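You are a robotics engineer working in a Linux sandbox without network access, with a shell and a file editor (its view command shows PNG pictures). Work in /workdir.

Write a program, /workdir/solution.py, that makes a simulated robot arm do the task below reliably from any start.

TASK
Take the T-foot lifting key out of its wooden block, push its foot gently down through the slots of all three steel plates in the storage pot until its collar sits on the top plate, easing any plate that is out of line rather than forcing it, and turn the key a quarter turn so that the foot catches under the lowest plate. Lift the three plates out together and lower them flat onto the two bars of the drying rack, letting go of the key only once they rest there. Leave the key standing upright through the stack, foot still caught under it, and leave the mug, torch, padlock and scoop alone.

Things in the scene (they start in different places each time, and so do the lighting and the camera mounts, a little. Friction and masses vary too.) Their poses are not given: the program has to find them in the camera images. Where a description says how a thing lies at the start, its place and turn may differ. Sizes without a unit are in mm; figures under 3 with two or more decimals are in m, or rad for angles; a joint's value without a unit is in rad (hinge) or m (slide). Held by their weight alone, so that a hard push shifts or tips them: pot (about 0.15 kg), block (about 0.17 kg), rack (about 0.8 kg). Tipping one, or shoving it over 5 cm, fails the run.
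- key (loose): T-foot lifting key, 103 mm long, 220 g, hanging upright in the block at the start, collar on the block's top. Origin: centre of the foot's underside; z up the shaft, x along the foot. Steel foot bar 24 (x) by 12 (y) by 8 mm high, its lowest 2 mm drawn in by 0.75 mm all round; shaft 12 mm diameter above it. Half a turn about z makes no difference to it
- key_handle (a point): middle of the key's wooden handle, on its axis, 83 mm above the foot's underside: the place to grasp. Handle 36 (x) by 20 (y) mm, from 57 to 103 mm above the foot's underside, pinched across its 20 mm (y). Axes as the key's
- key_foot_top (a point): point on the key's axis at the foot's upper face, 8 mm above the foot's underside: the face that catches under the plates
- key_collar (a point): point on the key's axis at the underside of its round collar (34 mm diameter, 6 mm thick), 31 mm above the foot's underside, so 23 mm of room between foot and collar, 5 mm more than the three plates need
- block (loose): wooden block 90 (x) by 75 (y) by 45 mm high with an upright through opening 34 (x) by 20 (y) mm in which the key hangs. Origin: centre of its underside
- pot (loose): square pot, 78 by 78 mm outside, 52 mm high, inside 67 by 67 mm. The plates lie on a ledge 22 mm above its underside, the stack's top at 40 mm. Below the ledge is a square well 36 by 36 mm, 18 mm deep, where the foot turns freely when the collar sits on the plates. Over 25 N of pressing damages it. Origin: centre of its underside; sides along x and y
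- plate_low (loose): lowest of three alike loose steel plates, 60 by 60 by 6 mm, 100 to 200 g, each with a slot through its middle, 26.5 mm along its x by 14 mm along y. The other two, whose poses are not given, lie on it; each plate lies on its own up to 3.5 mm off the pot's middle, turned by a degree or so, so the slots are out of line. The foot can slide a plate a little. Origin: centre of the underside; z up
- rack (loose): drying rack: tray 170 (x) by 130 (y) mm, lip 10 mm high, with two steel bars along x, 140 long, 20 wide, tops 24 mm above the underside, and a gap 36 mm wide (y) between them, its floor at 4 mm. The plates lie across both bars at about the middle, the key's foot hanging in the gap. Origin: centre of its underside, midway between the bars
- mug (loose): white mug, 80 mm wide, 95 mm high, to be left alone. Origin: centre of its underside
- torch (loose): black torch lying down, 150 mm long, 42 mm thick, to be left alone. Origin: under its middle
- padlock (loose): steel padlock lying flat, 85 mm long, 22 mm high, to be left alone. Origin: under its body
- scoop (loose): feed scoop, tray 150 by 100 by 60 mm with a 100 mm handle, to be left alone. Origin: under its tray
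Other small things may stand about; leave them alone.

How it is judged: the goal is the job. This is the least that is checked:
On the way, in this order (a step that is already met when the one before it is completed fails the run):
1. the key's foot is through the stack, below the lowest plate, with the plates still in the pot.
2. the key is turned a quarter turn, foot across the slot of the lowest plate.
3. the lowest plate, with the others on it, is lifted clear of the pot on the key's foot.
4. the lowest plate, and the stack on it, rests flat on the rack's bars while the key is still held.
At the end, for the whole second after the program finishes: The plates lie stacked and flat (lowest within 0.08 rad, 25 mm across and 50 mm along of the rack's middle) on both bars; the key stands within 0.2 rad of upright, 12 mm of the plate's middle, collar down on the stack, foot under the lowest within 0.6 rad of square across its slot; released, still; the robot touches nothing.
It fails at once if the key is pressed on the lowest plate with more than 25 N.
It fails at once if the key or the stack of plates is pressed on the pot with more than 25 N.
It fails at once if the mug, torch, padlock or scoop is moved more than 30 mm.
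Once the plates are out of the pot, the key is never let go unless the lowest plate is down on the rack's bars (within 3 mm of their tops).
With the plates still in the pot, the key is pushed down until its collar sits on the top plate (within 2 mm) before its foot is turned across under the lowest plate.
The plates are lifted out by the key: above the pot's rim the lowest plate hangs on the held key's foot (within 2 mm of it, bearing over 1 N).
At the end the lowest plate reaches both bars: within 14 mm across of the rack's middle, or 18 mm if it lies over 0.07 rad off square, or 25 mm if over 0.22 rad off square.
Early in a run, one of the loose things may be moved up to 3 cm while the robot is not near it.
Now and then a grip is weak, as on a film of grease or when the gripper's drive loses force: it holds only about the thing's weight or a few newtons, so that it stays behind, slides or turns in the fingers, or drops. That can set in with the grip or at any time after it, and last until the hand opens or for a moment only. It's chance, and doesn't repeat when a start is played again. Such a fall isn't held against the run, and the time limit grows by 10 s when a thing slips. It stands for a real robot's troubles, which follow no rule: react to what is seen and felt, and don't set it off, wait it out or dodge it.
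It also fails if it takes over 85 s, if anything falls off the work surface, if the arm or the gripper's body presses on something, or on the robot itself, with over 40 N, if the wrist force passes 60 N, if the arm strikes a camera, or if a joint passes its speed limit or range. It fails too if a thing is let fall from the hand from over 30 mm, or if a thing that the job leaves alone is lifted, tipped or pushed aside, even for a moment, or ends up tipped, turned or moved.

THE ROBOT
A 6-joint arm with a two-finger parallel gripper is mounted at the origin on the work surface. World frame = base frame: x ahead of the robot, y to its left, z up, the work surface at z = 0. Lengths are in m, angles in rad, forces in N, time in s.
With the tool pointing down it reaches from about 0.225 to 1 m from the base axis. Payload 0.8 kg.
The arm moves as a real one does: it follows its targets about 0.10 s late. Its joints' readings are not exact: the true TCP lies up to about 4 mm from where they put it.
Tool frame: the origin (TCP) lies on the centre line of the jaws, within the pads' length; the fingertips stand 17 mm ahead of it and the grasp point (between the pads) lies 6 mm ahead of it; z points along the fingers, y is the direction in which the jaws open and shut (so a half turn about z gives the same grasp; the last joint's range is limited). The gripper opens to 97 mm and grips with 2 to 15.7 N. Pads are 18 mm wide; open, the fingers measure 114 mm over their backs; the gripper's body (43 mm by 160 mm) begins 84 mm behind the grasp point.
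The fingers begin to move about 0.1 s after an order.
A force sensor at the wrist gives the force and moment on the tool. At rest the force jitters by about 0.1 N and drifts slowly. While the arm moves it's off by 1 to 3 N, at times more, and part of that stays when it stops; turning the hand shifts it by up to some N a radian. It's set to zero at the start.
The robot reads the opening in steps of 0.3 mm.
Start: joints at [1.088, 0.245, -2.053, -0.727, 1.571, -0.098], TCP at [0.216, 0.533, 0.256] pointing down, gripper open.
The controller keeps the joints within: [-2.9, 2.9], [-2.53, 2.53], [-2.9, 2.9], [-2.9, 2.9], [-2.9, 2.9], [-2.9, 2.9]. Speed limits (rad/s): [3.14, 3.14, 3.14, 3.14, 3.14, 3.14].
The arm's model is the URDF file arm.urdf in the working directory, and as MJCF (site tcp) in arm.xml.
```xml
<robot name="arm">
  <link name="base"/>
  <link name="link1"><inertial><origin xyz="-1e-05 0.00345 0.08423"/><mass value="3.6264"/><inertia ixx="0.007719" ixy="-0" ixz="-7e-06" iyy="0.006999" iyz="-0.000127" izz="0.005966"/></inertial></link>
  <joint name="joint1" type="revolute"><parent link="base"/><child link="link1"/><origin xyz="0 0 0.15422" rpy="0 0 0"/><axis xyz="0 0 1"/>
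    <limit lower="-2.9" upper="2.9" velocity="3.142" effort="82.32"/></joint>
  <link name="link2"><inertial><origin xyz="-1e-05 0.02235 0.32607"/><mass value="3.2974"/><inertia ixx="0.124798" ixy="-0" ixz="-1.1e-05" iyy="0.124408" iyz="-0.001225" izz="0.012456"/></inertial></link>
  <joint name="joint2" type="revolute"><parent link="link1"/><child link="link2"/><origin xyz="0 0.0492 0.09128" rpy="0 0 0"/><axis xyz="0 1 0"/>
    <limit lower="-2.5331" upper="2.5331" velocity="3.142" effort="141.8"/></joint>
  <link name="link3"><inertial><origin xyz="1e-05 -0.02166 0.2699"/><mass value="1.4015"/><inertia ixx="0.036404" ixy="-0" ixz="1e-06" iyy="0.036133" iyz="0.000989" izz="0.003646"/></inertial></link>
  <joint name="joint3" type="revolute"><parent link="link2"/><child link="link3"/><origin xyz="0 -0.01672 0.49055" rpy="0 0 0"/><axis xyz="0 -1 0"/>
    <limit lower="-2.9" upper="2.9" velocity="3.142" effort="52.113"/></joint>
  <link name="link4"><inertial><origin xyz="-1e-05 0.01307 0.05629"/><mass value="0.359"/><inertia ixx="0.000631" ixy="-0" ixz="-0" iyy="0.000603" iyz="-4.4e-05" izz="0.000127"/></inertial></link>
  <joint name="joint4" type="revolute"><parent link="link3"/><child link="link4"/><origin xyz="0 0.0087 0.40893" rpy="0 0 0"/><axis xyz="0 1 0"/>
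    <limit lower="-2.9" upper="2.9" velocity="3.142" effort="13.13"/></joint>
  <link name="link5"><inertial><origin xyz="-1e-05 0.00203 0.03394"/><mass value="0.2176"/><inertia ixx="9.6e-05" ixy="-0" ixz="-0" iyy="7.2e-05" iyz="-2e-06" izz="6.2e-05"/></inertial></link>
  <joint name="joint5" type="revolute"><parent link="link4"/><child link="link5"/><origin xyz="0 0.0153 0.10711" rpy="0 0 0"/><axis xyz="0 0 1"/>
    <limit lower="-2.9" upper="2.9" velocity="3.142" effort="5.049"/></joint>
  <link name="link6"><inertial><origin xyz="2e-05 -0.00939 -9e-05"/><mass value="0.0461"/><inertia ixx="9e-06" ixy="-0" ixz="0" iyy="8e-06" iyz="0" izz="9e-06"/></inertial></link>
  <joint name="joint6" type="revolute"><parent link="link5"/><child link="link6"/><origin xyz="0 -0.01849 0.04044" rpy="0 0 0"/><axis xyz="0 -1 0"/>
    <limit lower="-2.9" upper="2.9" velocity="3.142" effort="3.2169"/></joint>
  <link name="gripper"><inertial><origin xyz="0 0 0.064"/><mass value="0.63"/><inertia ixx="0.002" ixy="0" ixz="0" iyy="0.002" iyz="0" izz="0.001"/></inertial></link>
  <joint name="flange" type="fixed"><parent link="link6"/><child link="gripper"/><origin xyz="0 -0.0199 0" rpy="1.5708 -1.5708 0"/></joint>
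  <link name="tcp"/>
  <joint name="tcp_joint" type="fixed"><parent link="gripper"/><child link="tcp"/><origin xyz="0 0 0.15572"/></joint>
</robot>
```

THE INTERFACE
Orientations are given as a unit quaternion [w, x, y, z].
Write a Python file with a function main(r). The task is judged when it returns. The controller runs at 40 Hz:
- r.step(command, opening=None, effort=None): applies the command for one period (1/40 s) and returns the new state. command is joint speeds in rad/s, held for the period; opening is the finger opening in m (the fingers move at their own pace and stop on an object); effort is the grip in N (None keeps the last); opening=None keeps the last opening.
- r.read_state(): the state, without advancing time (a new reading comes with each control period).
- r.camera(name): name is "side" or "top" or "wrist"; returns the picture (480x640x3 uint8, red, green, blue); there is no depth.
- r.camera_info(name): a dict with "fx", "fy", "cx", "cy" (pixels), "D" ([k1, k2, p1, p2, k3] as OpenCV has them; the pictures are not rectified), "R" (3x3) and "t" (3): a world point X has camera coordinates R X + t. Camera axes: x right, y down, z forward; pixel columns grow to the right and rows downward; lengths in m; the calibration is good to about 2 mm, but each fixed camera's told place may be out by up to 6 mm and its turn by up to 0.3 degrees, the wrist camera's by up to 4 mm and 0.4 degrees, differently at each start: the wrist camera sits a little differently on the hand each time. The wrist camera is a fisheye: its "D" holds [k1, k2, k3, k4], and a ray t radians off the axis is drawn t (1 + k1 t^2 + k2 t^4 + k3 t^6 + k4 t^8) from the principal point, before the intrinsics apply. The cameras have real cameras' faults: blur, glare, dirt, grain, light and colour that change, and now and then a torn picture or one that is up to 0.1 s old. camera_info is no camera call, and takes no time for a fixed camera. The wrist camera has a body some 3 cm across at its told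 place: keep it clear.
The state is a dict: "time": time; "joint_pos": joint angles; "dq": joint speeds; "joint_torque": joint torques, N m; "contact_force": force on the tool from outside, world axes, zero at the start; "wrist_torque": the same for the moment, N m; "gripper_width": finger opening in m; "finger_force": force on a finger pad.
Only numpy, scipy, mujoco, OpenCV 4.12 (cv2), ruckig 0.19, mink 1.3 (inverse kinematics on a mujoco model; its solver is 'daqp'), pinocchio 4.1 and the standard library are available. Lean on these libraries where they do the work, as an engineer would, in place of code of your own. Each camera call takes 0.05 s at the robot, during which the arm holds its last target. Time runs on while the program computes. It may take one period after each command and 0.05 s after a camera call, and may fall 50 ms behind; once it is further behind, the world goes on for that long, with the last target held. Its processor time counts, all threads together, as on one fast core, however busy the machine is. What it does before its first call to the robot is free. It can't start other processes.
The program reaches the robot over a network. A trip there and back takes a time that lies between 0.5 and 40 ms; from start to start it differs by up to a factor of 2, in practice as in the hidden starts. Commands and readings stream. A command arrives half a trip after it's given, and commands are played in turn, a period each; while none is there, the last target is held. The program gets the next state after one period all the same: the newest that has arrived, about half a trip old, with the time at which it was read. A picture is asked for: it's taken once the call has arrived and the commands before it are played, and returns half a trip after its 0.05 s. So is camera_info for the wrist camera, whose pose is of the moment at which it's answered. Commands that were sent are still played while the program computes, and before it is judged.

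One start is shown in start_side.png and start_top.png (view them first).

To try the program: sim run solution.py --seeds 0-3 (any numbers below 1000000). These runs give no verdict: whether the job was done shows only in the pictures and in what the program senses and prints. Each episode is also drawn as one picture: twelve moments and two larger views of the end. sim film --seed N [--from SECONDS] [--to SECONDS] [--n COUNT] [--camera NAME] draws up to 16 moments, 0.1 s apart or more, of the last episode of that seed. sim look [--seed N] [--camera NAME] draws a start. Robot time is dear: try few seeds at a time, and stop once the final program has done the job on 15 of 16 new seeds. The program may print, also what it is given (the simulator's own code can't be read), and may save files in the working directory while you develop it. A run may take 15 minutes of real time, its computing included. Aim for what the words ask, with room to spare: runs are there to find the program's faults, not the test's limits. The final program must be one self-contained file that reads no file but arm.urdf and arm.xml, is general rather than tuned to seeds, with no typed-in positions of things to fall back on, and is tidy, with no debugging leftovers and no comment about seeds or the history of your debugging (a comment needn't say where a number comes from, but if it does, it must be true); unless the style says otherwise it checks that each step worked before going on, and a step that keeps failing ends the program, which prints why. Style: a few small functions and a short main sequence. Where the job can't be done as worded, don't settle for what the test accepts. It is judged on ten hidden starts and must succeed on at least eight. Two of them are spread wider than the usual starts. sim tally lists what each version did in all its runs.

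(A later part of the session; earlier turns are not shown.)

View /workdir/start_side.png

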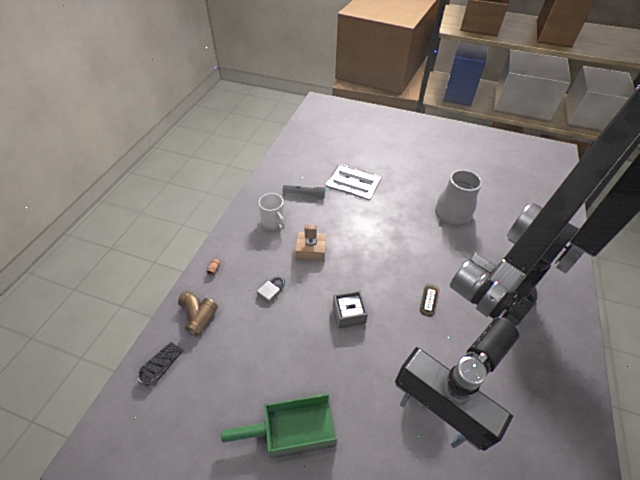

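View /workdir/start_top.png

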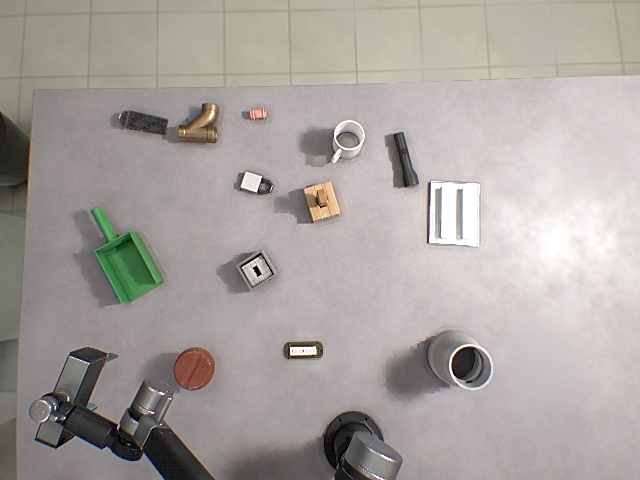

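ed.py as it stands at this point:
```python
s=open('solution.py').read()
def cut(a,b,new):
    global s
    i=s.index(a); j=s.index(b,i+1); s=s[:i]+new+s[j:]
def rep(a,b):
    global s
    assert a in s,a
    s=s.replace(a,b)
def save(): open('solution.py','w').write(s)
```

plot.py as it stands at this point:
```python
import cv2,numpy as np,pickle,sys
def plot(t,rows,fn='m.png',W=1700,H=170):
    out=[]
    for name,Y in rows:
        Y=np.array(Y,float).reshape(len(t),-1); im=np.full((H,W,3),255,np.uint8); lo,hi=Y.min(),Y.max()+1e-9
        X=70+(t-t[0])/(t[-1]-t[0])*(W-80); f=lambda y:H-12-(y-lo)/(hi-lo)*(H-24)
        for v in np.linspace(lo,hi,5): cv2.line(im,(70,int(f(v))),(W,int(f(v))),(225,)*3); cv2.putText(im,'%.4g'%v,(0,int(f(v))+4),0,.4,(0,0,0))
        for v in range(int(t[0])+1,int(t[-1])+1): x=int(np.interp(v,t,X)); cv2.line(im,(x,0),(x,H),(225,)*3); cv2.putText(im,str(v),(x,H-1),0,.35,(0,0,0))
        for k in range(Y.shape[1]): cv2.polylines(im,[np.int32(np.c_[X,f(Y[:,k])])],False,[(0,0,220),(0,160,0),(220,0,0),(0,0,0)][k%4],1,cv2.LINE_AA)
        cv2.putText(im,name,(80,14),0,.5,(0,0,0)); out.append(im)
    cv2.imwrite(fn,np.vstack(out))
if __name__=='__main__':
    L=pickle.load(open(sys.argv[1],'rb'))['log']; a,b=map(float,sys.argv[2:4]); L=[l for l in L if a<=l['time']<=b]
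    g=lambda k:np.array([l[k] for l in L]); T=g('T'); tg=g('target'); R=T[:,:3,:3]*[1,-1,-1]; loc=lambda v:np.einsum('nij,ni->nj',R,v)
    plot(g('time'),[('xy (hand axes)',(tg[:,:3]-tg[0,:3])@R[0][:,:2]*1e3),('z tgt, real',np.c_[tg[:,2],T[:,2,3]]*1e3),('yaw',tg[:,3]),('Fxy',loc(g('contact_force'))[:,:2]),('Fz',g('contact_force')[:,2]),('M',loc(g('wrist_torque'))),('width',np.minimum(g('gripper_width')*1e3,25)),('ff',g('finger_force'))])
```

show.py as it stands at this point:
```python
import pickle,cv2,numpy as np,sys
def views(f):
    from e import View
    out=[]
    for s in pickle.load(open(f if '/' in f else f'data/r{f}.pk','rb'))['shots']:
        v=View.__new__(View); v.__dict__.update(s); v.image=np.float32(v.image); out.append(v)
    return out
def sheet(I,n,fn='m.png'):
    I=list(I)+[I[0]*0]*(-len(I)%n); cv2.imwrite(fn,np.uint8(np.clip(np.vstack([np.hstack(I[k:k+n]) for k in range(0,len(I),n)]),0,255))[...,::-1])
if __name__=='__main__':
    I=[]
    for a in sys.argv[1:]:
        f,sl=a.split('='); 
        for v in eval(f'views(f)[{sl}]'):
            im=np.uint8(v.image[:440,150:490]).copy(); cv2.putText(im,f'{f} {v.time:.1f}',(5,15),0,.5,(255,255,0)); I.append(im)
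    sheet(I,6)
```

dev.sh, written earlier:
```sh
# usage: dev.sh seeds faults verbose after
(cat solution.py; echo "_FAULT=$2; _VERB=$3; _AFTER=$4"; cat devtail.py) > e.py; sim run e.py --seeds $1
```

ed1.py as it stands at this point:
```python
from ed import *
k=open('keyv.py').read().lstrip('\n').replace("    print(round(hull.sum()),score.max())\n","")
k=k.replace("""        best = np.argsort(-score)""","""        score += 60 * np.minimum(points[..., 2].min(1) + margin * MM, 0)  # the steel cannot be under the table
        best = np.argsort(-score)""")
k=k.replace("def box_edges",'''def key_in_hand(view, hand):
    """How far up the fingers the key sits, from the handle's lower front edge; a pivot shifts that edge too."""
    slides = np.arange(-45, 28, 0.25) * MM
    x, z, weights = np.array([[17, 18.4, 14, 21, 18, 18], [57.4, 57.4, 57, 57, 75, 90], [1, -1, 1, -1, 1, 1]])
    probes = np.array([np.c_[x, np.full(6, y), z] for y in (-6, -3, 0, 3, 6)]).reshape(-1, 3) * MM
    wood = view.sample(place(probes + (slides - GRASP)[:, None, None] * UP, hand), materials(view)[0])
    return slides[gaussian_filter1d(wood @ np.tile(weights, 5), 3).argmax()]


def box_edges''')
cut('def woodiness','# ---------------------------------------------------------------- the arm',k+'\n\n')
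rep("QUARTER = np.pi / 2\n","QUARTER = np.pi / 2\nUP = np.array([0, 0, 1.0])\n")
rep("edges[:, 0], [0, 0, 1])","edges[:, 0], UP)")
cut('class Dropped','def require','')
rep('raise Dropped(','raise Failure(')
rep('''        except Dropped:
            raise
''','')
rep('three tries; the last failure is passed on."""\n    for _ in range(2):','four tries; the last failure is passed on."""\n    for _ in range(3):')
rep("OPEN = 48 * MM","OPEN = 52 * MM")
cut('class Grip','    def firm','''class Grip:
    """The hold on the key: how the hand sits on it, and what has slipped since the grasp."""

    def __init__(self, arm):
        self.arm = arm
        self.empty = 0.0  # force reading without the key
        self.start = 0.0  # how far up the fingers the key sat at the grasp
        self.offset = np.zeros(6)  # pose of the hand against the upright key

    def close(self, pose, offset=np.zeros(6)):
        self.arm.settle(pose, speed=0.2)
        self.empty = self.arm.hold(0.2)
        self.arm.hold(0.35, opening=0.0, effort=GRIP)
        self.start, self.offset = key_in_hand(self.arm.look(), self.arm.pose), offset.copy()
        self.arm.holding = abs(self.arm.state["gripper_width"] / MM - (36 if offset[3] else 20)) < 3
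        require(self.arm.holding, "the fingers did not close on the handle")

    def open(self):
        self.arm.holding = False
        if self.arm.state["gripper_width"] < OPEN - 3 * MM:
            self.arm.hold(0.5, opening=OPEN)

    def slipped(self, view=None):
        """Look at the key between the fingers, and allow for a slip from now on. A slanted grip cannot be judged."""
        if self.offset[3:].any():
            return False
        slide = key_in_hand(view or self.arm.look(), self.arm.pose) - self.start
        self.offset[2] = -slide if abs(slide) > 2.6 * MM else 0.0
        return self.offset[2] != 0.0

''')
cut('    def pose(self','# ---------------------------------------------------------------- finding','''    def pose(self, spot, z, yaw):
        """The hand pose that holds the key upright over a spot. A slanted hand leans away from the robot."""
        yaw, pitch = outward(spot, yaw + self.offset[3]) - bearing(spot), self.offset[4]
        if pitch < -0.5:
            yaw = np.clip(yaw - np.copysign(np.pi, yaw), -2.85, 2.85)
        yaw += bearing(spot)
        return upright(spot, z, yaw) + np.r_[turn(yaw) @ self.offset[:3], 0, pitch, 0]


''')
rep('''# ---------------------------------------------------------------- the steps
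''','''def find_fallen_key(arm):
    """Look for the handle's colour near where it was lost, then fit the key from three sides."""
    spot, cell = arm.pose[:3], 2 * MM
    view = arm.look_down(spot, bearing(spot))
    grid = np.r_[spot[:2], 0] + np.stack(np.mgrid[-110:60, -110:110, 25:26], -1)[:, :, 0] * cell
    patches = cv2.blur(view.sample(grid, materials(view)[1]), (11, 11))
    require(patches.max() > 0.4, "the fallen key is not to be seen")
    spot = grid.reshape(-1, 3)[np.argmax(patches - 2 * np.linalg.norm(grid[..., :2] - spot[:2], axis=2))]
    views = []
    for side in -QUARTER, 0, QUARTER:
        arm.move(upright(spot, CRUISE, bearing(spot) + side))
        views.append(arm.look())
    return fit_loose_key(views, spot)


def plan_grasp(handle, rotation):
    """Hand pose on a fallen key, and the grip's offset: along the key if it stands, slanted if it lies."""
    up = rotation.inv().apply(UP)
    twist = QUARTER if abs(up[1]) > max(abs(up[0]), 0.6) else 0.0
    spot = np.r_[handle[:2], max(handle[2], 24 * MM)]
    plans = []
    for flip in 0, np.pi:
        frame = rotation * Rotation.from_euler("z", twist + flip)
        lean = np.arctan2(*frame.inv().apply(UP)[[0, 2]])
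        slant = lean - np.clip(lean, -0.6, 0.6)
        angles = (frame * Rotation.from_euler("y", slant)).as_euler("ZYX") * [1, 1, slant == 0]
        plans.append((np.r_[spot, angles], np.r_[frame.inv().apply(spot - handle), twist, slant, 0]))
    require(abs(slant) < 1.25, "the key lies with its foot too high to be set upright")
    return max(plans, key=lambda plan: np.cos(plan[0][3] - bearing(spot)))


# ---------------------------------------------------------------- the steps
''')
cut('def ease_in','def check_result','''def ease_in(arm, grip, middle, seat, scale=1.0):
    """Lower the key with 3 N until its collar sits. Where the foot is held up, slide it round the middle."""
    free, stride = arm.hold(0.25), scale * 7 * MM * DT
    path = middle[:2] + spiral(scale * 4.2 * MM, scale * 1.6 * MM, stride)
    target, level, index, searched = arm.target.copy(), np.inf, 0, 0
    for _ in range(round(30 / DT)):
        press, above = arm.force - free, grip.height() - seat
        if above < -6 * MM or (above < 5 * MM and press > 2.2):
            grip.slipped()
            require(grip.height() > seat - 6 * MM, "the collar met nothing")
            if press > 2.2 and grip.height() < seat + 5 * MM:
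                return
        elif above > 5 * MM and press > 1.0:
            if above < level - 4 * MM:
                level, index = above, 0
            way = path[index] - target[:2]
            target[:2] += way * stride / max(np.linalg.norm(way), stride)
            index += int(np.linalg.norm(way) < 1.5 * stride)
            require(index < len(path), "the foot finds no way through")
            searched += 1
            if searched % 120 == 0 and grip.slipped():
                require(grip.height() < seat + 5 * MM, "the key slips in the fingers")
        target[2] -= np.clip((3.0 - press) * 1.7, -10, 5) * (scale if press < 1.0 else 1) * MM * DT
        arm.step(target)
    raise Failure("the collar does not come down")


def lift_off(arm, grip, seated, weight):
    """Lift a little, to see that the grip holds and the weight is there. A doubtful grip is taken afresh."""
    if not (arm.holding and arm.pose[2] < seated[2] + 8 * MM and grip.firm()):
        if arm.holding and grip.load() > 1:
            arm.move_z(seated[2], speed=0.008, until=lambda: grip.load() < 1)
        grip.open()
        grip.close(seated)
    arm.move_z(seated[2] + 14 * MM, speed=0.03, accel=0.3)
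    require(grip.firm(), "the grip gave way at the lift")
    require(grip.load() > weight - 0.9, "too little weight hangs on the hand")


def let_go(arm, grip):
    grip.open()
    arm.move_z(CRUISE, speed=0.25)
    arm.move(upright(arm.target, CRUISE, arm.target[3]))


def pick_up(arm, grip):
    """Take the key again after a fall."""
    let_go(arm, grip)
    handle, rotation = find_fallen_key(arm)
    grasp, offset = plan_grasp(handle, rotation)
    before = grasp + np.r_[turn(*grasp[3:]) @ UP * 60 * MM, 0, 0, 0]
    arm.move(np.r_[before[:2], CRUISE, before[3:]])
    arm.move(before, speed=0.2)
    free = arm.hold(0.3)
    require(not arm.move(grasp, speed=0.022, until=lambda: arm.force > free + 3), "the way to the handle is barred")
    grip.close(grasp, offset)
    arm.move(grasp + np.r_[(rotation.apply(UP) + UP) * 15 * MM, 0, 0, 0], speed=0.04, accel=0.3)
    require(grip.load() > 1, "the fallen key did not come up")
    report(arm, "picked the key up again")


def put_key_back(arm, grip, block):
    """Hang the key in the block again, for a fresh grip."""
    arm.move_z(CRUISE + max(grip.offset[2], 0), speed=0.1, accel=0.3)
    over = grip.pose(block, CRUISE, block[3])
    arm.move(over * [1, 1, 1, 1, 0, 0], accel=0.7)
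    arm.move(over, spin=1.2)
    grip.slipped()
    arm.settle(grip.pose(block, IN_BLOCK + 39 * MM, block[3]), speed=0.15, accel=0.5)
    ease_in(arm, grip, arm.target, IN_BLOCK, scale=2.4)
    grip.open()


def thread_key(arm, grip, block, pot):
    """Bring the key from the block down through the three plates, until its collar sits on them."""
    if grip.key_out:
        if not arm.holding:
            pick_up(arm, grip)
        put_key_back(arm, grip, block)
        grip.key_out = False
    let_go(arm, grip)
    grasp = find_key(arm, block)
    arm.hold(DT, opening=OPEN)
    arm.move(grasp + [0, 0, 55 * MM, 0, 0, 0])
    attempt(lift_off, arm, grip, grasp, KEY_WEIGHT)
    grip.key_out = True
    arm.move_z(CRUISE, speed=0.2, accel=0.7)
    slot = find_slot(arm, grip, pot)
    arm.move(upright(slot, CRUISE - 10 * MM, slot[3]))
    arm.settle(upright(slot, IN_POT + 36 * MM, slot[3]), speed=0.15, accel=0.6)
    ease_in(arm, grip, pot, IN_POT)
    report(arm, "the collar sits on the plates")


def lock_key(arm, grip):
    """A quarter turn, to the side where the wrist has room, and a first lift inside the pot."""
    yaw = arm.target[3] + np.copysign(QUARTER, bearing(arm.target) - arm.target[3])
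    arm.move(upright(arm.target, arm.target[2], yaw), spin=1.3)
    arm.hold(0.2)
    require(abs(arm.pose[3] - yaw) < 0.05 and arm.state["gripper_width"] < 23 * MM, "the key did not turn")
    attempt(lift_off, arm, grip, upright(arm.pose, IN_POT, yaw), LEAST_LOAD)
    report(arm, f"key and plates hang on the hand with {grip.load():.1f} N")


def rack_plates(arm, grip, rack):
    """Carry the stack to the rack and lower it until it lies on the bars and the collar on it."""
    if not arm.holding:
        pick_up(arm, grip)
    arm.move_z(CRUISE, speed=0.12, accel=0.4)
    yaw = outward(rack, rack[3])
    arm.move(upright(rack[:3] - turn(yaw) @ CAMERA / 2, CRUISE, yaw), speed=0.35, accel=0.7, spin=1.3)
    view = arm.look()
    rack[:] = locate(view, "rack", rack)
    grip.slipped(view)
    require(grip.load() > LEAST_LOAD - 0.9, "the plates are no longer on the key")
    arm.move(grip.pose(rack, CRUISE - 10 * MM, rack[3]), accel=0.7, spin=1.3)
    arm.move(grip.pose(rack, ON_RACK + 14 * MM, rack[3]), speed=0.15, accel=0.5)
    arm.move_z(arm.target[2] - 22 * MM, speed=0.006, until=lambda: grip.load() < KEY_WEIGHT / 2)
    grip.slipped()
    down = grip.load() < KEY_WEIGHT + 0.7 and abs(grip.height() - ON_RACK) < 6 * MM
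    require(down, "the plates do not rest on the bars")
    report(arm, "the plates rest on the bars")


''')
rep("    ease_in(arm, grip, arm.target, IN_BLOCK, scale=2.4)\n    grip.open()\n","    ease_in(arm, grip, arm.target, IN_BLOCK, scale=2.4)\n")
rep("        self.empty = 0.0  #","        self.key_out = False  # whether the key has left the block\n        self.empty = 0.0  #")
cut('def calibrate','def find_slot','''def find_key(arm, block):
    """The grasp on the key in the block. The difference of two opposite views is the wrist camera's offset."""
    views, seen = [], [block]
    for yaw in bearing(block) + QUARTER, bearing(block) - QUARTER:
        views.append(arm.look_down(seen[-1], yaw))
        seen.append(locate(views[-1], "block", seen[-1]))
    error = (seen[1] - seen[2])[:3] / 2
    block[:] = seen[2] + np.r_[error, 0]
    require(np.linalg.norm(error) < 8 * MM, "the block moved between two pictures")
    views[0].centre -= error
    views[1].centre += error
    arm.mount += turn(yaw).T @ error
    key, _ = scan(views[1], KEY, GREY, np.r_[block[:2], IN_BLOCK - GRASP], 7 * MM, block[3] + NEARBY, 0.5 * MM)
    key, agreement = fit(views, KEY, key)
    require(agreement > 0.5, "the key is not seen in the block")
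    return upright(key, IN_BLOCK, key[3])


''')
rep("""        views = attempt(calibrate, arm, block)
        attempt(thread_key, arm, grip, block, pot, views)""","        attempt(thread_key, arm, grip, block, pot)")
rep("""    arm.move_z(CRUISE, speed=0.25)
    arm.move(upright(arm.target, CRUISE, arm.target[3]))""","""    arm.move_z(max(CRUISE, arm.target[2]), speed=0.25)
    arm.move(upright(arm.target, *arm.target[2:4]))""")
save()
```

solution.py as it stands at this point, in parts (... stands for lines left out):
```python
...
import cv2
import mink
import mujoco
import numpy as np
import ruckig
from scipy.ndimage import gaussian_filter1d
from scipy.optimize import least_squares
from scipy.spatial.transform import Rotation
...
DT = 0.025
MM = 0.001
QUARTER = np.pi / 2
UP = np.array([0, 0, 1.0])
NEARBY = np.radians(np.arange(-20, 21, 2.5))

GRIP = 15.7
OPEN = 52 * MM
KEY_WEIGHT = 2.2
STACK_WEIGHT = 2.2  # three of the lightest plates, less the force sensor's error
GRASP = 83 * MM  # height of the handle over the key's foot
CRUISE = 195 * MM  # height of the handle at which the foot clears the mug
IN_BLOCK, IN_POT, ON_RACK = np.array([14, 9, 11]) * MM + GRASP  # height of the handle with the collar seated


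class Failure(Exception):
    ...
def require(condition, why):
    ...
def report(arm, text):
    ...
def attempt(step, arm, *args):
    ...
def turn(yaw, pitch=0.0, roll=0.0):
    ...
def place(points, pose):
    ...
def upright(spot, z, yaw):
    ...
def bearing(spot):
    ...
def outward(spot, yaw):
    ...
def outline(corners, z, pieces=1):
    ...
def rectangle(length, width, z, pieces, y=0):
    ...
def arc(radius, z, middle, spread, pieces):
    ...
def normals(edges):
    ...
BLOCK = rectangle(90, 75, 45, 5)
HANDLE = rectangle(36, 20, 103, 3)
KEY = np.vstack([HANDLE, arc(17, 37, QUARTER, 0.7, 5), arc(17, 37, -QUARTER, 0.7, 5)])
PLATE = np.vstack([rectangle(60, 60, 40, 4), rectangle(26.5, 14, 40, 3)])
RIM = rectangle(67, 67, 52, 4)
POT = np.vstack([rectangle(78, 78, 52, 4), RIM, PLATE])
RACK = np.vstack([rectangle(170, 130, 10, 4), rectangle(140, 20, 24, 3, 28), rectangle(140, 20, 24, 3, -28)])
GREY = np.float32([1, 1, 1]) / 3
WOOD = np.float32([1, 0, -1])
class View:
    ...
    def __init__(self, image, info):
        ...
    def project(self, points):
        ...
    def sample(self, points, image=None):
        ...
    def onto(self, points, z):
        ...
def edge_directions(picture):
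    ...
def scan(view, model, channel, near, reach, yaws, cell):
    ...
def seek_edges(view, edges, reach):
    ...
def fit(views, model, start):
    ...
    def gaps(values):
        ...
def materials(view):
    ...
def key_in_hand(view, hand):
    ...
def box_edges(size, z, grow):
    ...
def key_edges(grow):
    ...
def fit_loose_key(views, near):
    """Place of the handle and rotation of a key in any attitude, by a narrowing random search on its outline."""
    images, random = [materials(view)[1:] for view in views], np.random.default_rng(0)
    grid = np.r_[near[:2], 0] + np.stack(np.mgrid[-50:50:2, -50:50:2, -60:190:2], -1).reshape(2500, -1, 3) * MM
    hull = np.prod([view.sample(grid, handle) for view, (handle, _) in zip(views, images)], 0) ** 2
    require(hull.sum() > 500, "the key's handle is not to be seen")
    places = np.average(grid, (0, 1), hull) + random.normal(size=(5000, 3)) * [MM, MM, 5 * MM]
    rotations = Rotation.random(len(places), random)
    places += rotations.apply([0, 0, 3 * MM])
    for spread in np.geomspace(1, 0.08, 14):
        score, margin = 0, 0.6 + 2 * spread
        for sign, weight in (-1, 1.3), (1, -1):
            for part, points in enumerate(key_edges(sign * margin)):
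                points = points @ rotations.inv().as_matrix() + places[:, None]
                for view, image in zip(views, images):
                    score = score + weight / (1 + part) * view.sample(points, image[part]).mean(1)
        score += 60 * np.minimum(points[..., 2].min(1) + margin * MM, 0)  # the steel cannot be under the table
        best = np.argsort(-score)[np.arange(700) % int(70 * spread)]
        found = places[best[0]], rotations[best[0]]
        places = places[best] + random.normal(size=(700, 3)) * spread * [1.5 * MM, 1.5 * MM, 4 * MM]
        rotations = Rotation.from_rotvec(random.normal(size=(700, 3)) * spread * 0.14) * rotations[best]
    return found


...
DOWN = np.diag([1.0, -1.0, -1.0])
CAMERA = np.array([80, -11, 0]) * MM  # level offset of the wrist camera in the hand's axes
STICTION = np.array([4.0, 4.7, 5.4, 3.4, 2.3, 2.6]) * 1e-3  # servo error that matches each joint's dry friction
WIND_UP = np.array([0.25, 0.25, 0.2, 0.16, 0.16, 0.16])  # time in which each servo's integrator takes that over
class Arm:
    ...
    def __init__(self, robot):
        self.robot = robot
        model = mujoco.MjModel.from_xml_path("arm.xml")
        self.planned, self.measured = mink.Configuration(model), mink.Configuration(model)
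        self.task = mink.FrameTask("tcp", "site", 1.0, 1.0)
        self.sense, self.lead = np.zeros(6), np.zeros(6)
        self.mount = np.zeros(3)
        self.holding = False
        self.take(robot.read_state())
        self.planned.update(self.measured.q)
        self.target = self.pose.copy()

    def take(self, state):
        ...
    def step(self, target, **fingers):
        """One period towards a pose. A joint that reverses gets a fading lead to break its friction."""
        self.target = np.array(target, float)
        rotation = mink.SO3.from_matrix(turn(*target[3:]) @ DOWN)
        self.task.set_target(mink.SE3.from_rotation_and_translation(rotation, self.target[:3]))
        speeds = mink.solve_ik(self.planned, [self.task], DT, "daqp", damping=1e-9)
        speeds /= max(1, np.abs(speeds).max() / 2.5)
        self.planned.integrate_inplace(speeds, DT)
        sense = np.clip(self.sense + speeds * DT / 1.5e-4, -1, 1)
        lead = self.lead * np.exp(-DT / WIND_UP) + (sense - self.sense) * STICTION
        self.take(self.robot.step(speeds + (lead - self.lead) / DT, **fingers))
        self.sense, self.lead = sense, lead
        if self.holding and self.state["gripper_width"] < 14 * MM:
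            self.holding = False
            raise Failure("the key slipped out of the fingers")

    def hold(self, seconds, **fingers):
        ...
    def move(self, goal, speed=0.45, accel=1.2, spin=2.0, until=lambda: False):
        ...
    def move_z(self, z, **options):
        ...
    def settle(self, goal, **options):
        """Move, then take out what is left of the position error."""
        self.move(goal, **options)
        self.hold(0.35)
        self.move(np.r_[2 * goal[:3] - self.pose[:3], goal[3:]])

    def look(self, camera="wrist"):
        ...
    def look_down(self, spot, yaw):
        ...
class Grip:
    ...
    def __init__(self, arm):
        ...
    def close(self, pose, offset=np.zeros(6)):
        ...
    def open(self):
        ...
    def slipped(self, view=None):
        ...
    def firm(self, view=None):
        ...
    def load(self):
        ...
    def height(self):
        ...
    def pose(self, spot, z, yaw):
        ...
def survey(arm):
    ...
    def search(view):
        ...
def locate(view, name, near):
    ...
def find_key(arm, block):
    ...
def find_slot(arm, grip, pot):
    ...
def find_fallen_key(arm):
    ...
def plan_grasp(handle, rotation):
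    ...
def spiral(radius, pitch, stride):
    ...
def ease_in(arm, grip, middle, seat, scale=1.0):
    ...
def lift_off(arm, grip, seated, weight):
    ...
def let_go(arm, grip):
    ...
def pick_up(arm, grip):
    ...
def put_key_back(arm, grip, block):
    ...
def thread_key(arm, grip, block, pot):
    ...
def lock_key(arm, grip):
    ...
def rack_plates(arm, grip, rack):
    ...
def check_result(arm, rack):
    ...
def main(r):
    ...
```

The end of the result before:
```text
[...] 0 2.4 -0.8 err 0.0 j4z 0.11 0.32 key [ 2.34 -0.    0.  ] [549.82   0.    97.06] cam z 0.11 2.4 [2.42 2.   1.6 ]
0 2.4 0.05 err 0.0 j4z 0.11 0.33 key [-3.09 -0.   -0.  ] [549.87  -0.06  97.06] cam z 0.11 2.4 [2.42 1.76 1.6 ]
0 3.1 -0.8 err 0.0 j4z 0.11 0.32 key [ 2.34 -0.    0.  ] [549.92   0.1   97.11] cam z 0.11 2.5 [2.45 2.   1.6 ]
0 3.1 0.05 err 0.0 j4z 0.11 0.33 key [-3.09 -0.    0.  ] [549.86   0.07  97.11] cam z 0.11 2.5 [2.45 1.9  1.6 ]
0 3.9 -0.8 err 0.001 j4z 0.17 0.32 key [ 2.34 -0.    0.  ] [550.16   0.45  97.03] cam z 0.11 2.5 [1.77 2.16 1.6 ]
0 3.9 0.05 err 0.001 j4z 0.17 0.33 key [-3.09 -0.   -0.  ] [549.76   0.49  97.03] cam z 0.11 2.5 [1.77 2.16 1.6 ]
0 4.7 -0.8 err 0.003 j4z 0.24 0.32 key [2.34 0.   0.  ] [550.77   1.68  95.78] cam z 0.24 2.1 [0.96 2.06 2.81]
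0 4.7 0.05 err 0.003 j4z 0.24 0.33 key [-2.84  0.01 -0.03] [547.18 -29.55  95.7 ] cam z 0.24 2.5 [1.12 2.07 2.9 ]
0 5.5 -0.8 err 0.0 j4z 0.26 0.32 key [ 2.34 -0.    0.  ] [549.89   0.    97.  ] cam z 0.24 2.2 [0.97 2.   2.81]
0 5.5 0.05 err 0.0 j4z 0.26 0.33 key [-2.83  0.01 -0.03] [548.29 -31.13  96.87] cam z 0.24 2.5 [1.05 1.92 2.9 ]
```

```bash
cd /workdir; cat > ed1.py <<'E'
from ed import *
rep("> 2.6 * MM else","> 3 * MM else")
rep("max() / 2.5)","max() / 2.3)")
rep('''"arm.xml")
''','''"arm.xml")
        model.jnt_range[:] *= 0.985
''')
rep('''        self.hold(0.35)
        self.move(np.r_''','''        self.hold(0.35)
        require(np.linalg.norm(goal[:3] - self.pose[:3]) < 6 * MM, "the hand does not reach its place")
        self.move(np.r_''')
save()
E
python3 ed1.py; sed -i "s/^if _VERB:/_wrap('fit_loose_key',lambda o:(o[0]*1e3,o[1].as_euler('ZYX',degrees=True)))\nif _VERB:/" devtail.py; sh dev.sh 15-16 "[('find_slot',.1,.3)]" 0 0; sh dev.sh 17-18 "[('rack_plates',1.6,.3)]" 0 0
```

```text
seed 15: stopped at 0.00 s: the program stopped with an error, or used up its computing time (0.0 s)
  peaks (forces smoothed over 0.04 s; joint_speed as a share of its limit): {'wrist_N': 0.0, 'joint_speed': 0.0}
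  printed:
    Traceback (most recent call last):
      File "/workdir/e.py", line 683, in <module>
        for _n in('find_slot','rack_plates','ease_in','lift_plates'): _wrap(_n)
                                                                      ~~~~~^^^^
      File "/workdir/e.py", line 677, in _wrap
        f=globals()[n]
          ~~~~~~~~~^^^
    KeyError: 'lift_plates'
seed 16: stopped at 0.00 s: the program stopped with an error, or used up its computing time (0.0 s)
  peaks (forces smoothed over 0.04 s; joint_speed as a share of its limit): {'wrist_N': 0.0, 'joint_speed': 0.0}
  printed:
    Traceback (most recent call last):
      File "/workdir/e.py", line 683, in <module>
        for _n in('find_slot','rack_plates','ease_in','lift_plates'): _wrap(_n)
                                                                      ~~~~~^^^^
      File "/workdir/e.py", line 677, in _wrap
        f=globals()[n]
          ~~~~~~~~~^^^
    KeyError: 'lift_plates'
2 run
seed 17: stopped at 0.00 s: the program stopped with an error, or used up its computing time (0.0 s)
  peaks (forces smoothed over 0.04 s; joint_speed as a share of its limit): {'wrist_N': 0.0, 'joint_speed': 0.0}
  printed:
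    Traceback (most recent call last):
      File "/workdir/e.py", line 683, in <module>
        for _n in('find_slot','rack_plates','ease_in','lift_plates'): _wrap(_n)
                                                                      ~~~~~^^^^
      File "/workdir/e.py", line 677, in _wrap
        f=globals()[n]
          ~~~~~~~~~^^^
    KeyError: 'lift_plates'
seed 18: stopped at 0.00 s: the program stopped with an error, or used up its computing time (0.0 s)
  peaks (forces smoothed over 0.04 s; joint_speed as a share of its limit): {'wrist_N': 0.0, 'joint_speed': 0.0}
  printed:
    Traceback (most recent call last):
      File "/workdir/e.py", line 683, in <module>
        for _n in('find_slot','rack_plates','ease_in','lift_plates'): _wrap(_n)
                                                                      ~~~~~^^^^
      File "/workdir/e.py", line 677, in _wrap
        f=globals()[n]
          ~~~~~~~~~^^^
    KeyError: 'lift_plates'
2 run
```

```bash
cd /workdir; sed -i "s/'lift_plates'/'lock_key'/" devtail.py; sed -i 's/; sim run/; python3 e.py \&\& sim run/' dev.sh; sh dev.sh 15-16 "[('find_slot',.1,.3)]" 0 0; sh dev.sh 17-18 "[('rack_plates',1.6,.3)]" 0 0
```

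```text
seed 15: ran (69.29 s, 2.3 s of it while the program computed)
  peaks (forces smoothed over 0.04 s; joint_speed as a share of its limit): {'wrist_N': 9.2, 'joint_speed': 0.73}
  printed:
       injected find_slot 0.1 0.3 [ 518.83 -192.24  196.14   15.78   -3.38   -1.83]
     13.7 s  the key slipped out of the fingers; trying again
           [20.6] fit_loose_key [ 519.1  -104.54   12.96] [-176.13   -0.62   96.47]
     28.9 s  picked the key up again
     66.1 s  the collar sits on the plates
    Traceback (most recent call last):
      File "/workdir/e.py", line 690, in main
        _main(r)
        ~~~~~^^^
      File "/workdir/e.py", line 648, in main
        lock_key(arm, grip)
        ~~~~~~~~^^^^^^^^^^^
      File "/workdir/e.py", line 679, in g
        _F.setdefault(n,_LOG[-1]['time']); o=f(*a,**k)
                                             ~^^^^^^^^
      File "/workdir/e.py", line 609, in lock_key
        attempt(lift_off, arm, grip, upright(arm.pose, IN_POT, yaw), LEAST_LOAD)
                                                                     ^^^^^^^^^^
    NameError: name 'LEAST_LOAD' is not defined
    
    log data/r2384.pk
seed 16: ran (18.27 s, 1.23 s of it while the program computed)
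  peaks (forces smoothed over 0.04 s; joint_speed as a share of its limit): {'wrist_N': 2.83, 'joint_speed': 0.69}
  printed:
       injected find_slot 0.1 0.3 [568.03 -80.69 196.43 -77.66  -4.91  -0.92]
     13.1 s  the key slipped out of the fingers; trying again
     14.7 s  the fallen key is not to be seen; trying again
     15.8 s  the fallen key is not to be seen; trying again
     17.0 s  giving up: the fallen key is not to be seen
    log data/r7294.pk
seed 15 drawn, picture: /workdir/pics/film_33_15.png
seed 16 drawn, picture: /workdir/pics/film_33_16.png
2 run
seed 17: ran (34.33 s, 1.46 s of it while the program computed)
  peaks (forces smoothed over 0.04 s; joint_speed as a share of its limit): {'wrist_N': 10.07, 'joint_speed': 0.68}
  printed:
     12.4 s  the grip gave way at the lift; trying again
     31.1 s  the collar sits on the plates
    Traceback (most recent call last):
      File "/workdir/e.py", line 690, in main
        _main(r)
        ~~~~~^^^
      File "/workdir/e.py", line 648, in main
        lock_key(arm, grip)
        ~~~~~~~~^^^^^^^^^^^
      File "/workdir/e.py", line 679, in g
        _F.setdefault(n,_LOG[-1]['time']); o=f(*a,**k)
                                             ~^^^^^^^^
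      File "/workdir/e.py", line 609, in lock_key
        attempt(lift_off, arm, grip, upright(arm.pose, IN_POT, yaw), LEAST_LOAD)
                                                                     ^^^^^^^^^^
    NameError: name 'LEAST_LOAD' is not defined
    
    log data/r8318.pk
seed 18: ran (29.12 s, 1.48 s of it while the program computed)
  peaks (forces smoothed over 0.04 s; joint_speed as a share of its limit): {'wrist_N': 8.21, 'joint_speed': 0.69}
  printed:
     25.9 s  the collar sits on the plates
    Traceback (most recent call last):
      File "/workdir/e.py", line 690, in main
        _main(r)
        ~~~~~^^^
      File "/workdir/e.py", line 648, in main
        lock_key(arm, grip)
        ~~~~~~~~^^^^^^^^^^^
      File "/workdir/e.py", line 679, in g
        _F.setdefault(n,_LOG[-1]['time']); o=f(*a,**k)
                                             ~^^^^^^^^
      File "/workdir/e.py", line 609, in lock_key
        attempt(lift_off, arm, grip, upright(arm.pose, IN_POT, yaw), LEAST_LOAD)
                                                                     ^^^^^^^^^^
    NameError: name 'LEAST_LOAD' is not defined
    
    log data/r4743.pk
seed 17 drawn, picture: /workdir/pics/film_35_17.png
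seed 18 drawn, picture: /workdir/pics/film_35_18.png
2 run
```

```bash
cd /workdir; cat > ed1.py <<'E'
from ed import *
rep("STACK_WEIGHT = 2.2  # three of the lightest plates, less the force sensor's error","LEAST_LOAD = KEY_WEIGHT + 2.9  # with three of the lightest plates")
save()
E
python3 ed1.py; cat > names.py <<'E'
import symtable,builtins,solution
def w(t):
    for s in t.get_symbols():
        if s.is_global() and not hasattr(solution,s.get_name()) and not hasattr(builtins,s.get_name()): raise SystemExit('undefined '+s.get_name())
    for c in t.get_children(): w(c)
w(symtable.symtable(open('solution.py').read(),'s','exec'))
E
python3 names.py; sed -i 's/python3 e.py/python3 names.py \&\& python3 e.py/' dev.sh; python3 plot.py data/r2384.pk 20 50; cp m.png m2.png; cp data/r7294.pk data/rd7294.pk; python3 -c "
from show import *
from e import *
a=views('7294')[-3]; b=views('2384')
sheet([a.image,np.dstack(materials(a))*255,b[9].image],3)"; sim film --seed 15 --from 22 --to 44 --n 12
```

View /workdir/m.png

View /workdir/m2.png

```text
picture: /workdir/pics/part_0_15.png
```

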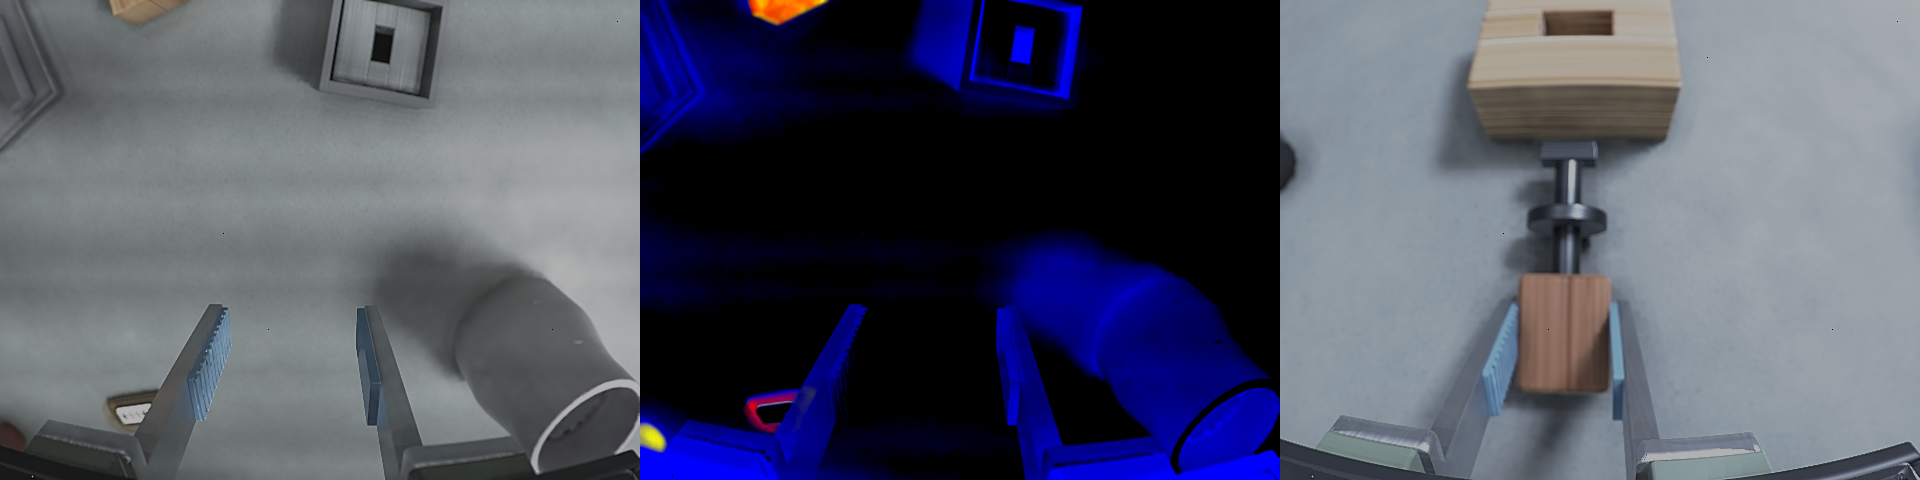

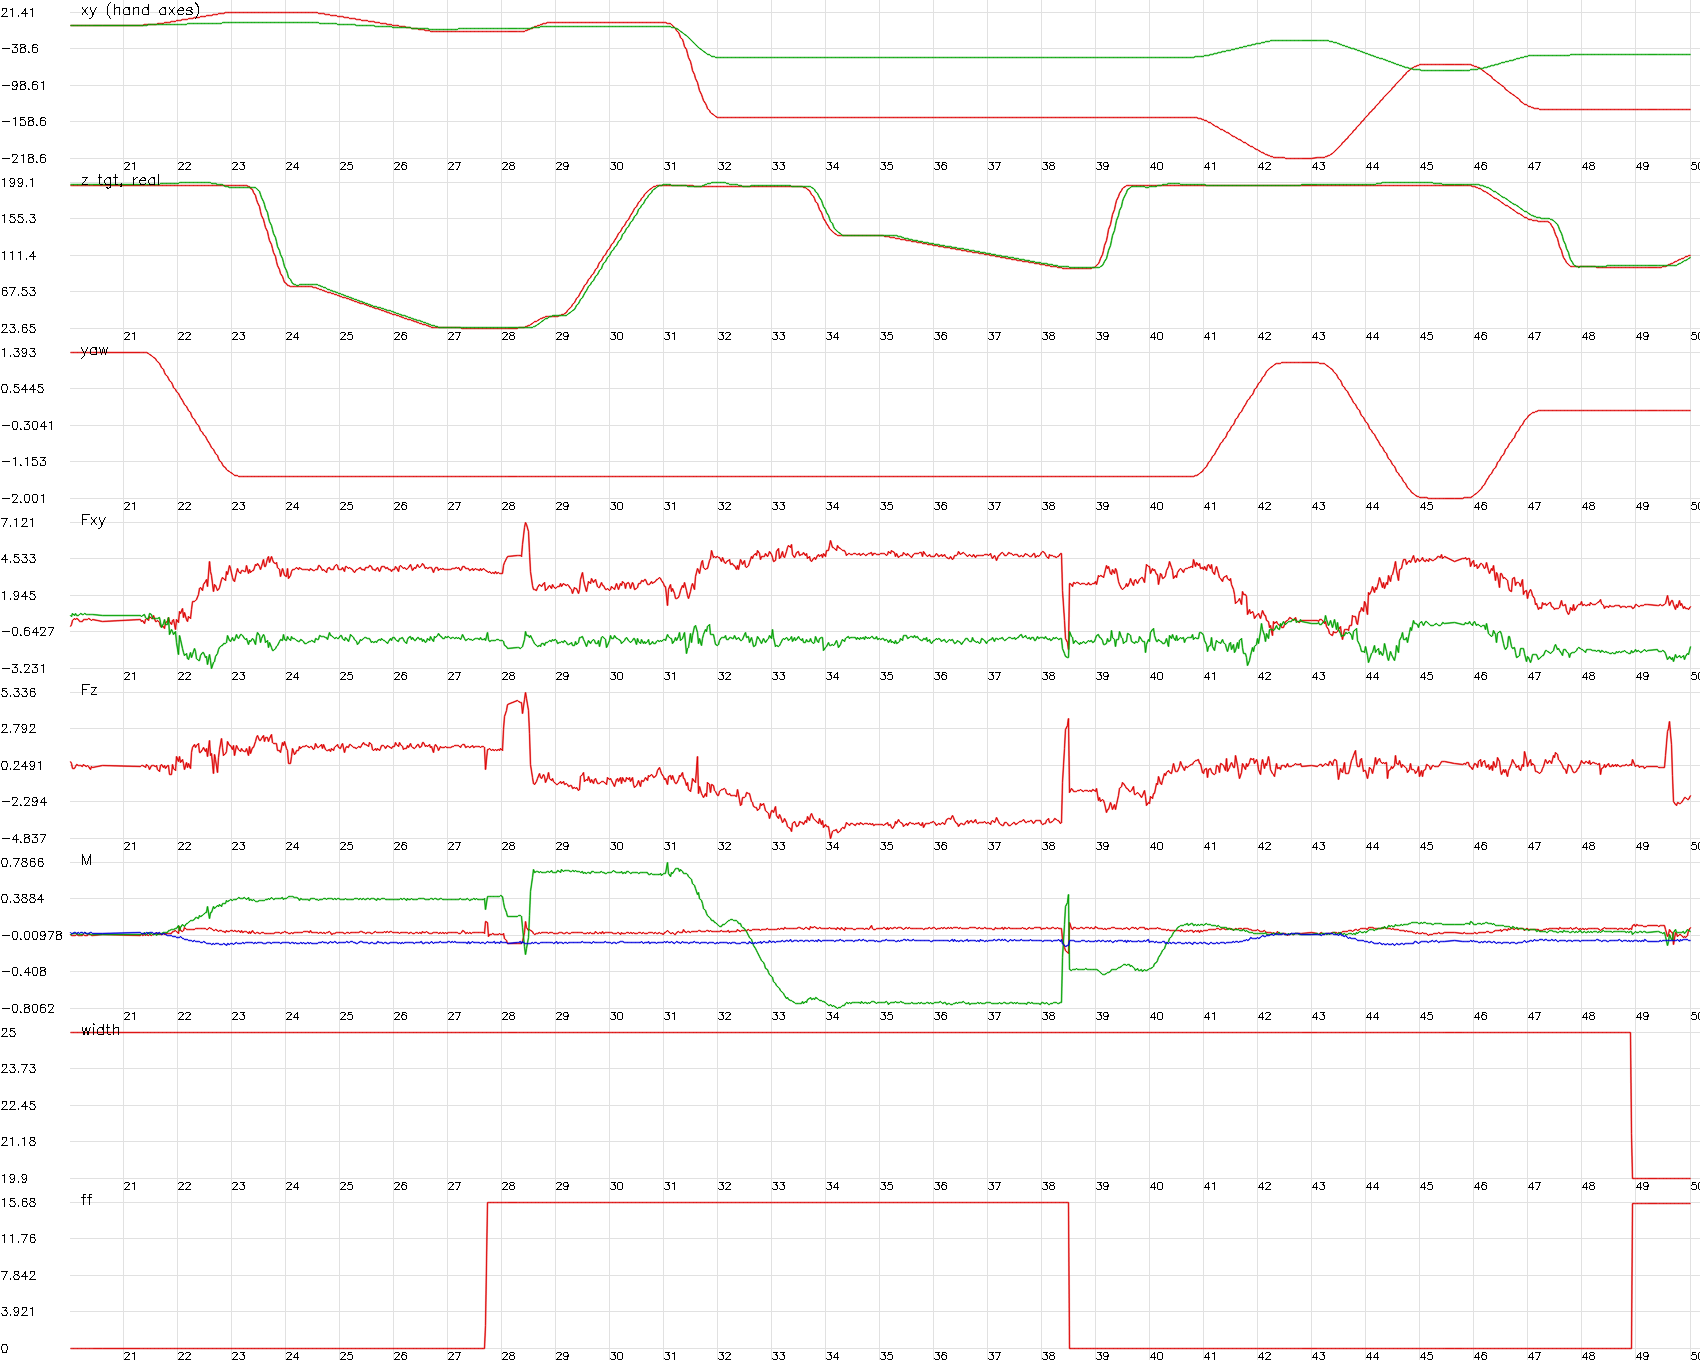

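```bash
cd /workdir; python3 -c "
from show import *
from e import *
V=views('7294'); print([v.time for v in V])
a=V[5]; f=cv2.imread('pics/film_33_16.png')[-450:,600:,::-1]
sheet([V[2].image,np.dstack(materials(V[2]))*255,cv2.resize(f,(640,480))],3)"
```

View /workdir/m.png

View /workdir/pics/part_0_15.png

```text
[0.4833, 4.1, 6.7417, 10.3583, 11.5417, 14.7083, 15.8417, 16.975]
```

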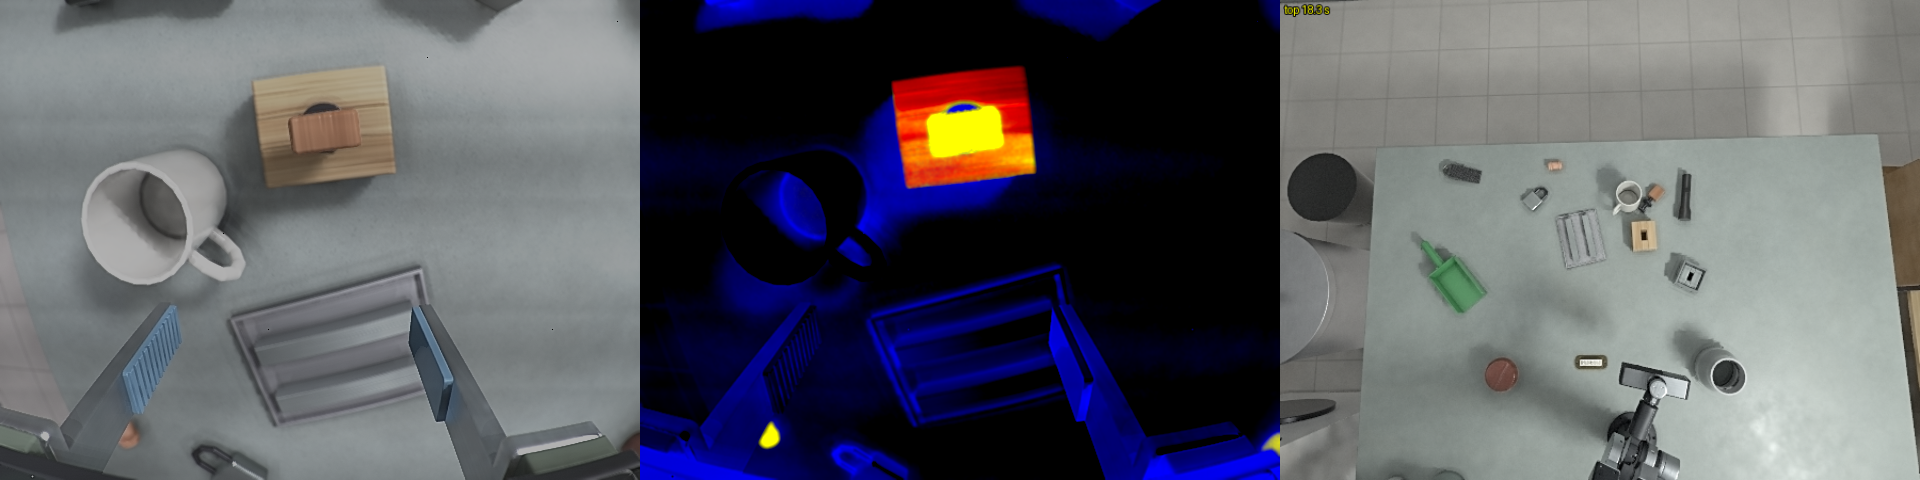

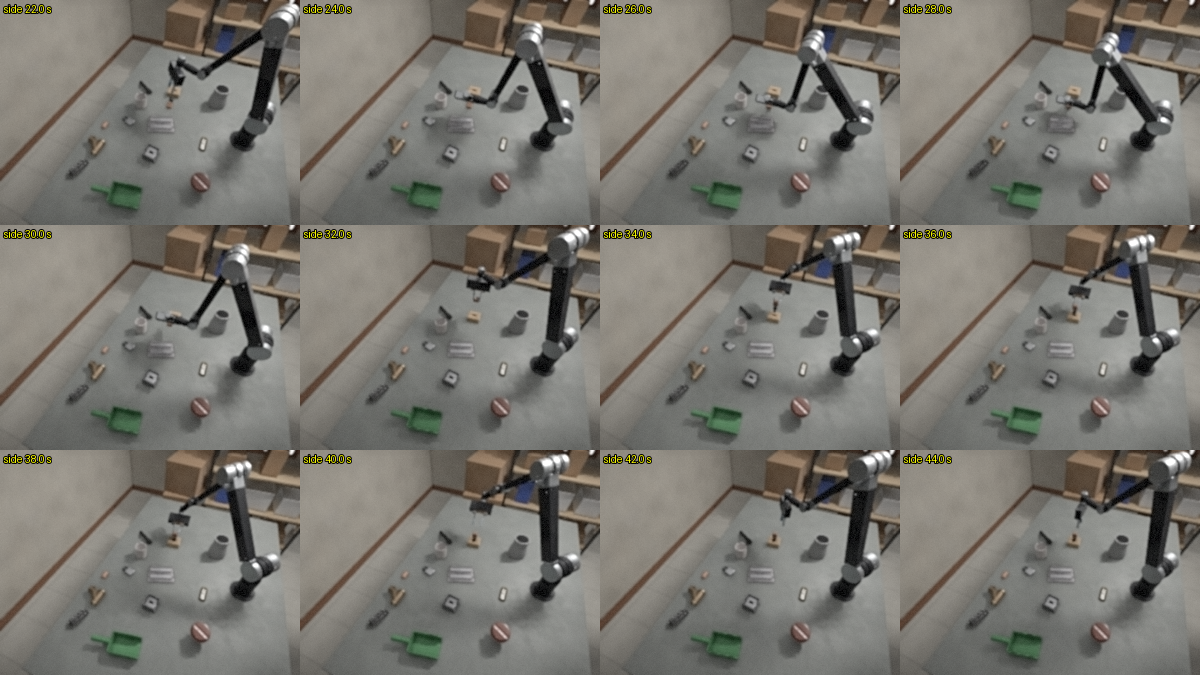

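```bash
cd /workdir; cat > ed1.py <<'E'
from ed import *
cut('    spot, cell = arm.pose','    views = []\n    for side','''    arm.move(upright(arm.pose, 0.36, bearing(arm.pose)))
    view = arm.look()
    offsets = np.stack(np.mgrid[-220:220:2, -220:220:2, 30:31], -1)[:, :, 0] * MM
    grid = offsets @ turn(arm.pose[3]).T + np.r_[arm.pose[:2], 0]
    handle = view.sample(grid, materials(view)[1])
    patches = cv2.blur(handle, (11, 11)) - cv2.blur(handle, (45, 45))
    require(patches.max() > 0.25, "the fallen key is not to be seen")
    spot = grid.reshape(-1, 3)[np.argmax(patches * (1 - 1.5 * np.linalg.norm(offsets, axis=2)))]
''')
rep('"""Look for the handle\'s colour near','"""Look for a small patch of the handle\'s colour near')
rep("* rotations[best]\n","* rotations[best]\n    require(score.max() > 1.25, \"what lies there does not look like the key\")\n")
save()
E
python3 ed1.py; sh dev.sh 17-18 "[('rack_plates',1.6,.3)]" 0 0;  sh dev.sh 19 "[('find_slot',.3,.3)]" 0 0; sh dev.sh 20 "[('ease_in',2.3,.3)]" 0 0
```

```text
seed 17: ran (80.78 s, 3.55 s of it while the program computed)
  peaks (forces smoothed over 0.04 s; joint_speed as a share of its limit): {'wrist_N': 10.75, 'joint_speed': 0.73}
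  printed:
     27.9 s  the collar sits on the plates
     31.4 s  key and plates hang on the hand with 6.2 N
       injected rack_plates 1.6 0.3 [458.66  19.7  199.17 452.94  -9.74  -5.6 ]
     33.6 s  the key slipped out of the fingers; trying again
           [40.7] fit_loose_key [426.16  78.92  64.29] [  5.24 -35.78 -35.05]
     47.7 s  the fingers did not close on the handle; trying again
           [56.5] fit_loose_key [428.07  80.33  64.2 ] [  0.97 -37.53 -33.68]
     63.5 s  the fingers did not close on the handle; trying again
           [72.3] fit_loose_key [429.18  81.99  64.22] [  1.55 -40.48 -30.3 ]
     79.4 s  giving up: the fingers did not close on the handle
    log data/r8318.pk
seed 18: ran (83.52 s, 3.32 s of it while the program computed)
  peaks (forces smoothed over 0.04 s; joint_speed as a share of its limit): {'wrist_N': 9.38, 'joint_speed': 0.69}
  printed:
     12.1 s  the grip gave way at the lift; trying again
     32.4 s  the collar sits on the plates
     38.2 s  key and plates hang on the hand with 6.3 N
       injected rack_plates 1.6 0.3 [ 600.98  230.09  200.84 1018.11   -9.54   -8.98]
     40.4 s  the key slipped out of the fingers; trying again
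           [47.5] fit_loose_key [606.1  186.28  19.55] [179.33  38.41 -96.72]
     53.2 s  the way to the handle is barred; trying again
           [61.9] fit_loose_key [605.16 186.61  17.93] [ -2.92 -35.36  99.81]
     67.6 s  the way to the handle is barred; trying again
           [76.3] fit_loose_key [604.14 186.15  18.82] [ -3.84 -37.56  98.54]
     82.1 s  giving up: the way to the handle is barred
    log data/r4743.pk
seed 17 drawn, picture: /workdir/pics/film_37_17.png
seed 18 drawn, picture: /workdir/pics/film_37_18.png
2 run
seed 19: ran (52.68 s, 3.01 s of it while the program computed)
  peaks (forces smoothed over 0.04 s; joint_speed as a share of its limit): {'wrist_N': 8.05, 'joint_speed': 0.73}
  printed:
       injected find_slot 0.3 0.3 [ 528.12  -73.39  197.25 -496.76   -4.86    1.02]
     13.6 s  the key slipped out of the fingers; trying again
           [20.8] fit_loose_key [545.81  -3.25  10.35] [-174.32   -1.34   97.37]
     25.0 s  the way to the handle is barred; trying again
           [33.7] fit_loose_key [545.7   -3.14  10.43] [-174.42   -0.45   97.16]
     38.2 s  the way to the handle is barred; trying again
           [46.9] fit_loose_key [544.1   -3.37  10.49] [  8.18  -0.02 -97.22]
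     51.4 s  giving up: the way to the handle is barred
    log data/r3925.pk
seed 19 drawn, picture: /workdir/pics/film_38_19.png
1 run
seed 20: ran (87.38 s, 2.65 s of it while the program computed)
  peaks (forces smoothed over 0.04 s; joint_speed as a share of its limit): {'wrist_N': 7.2, 'joint_speed': 0.7}
  printed:
     12.4 s  the grip gave way at the lift; trying again
       injected ease_in 2.3 0.3 [515.68 128.3  116.99 168.53  -2.28  -0.04]
     23.7 s  the key slipped out of the fingers; trying again
           [31.6] fit_loose_key [472.91 120.98  89.54] [-171.     32.46   -0.54]
     39.3 s  picked the key up again
     71.9 s  the collar sits on the plates
     75.5 s  key and plates hang on the hand with 6.7 N
     83.5 s  the plates rest on the bars
     85.9 s  done: the key stands 2.4 mm along and -0.9 mm across from the rack's middle
    log data/r1937.pk
seed 20 drawn, picture: /workdir/pics/film_39_20.png
1 run
```

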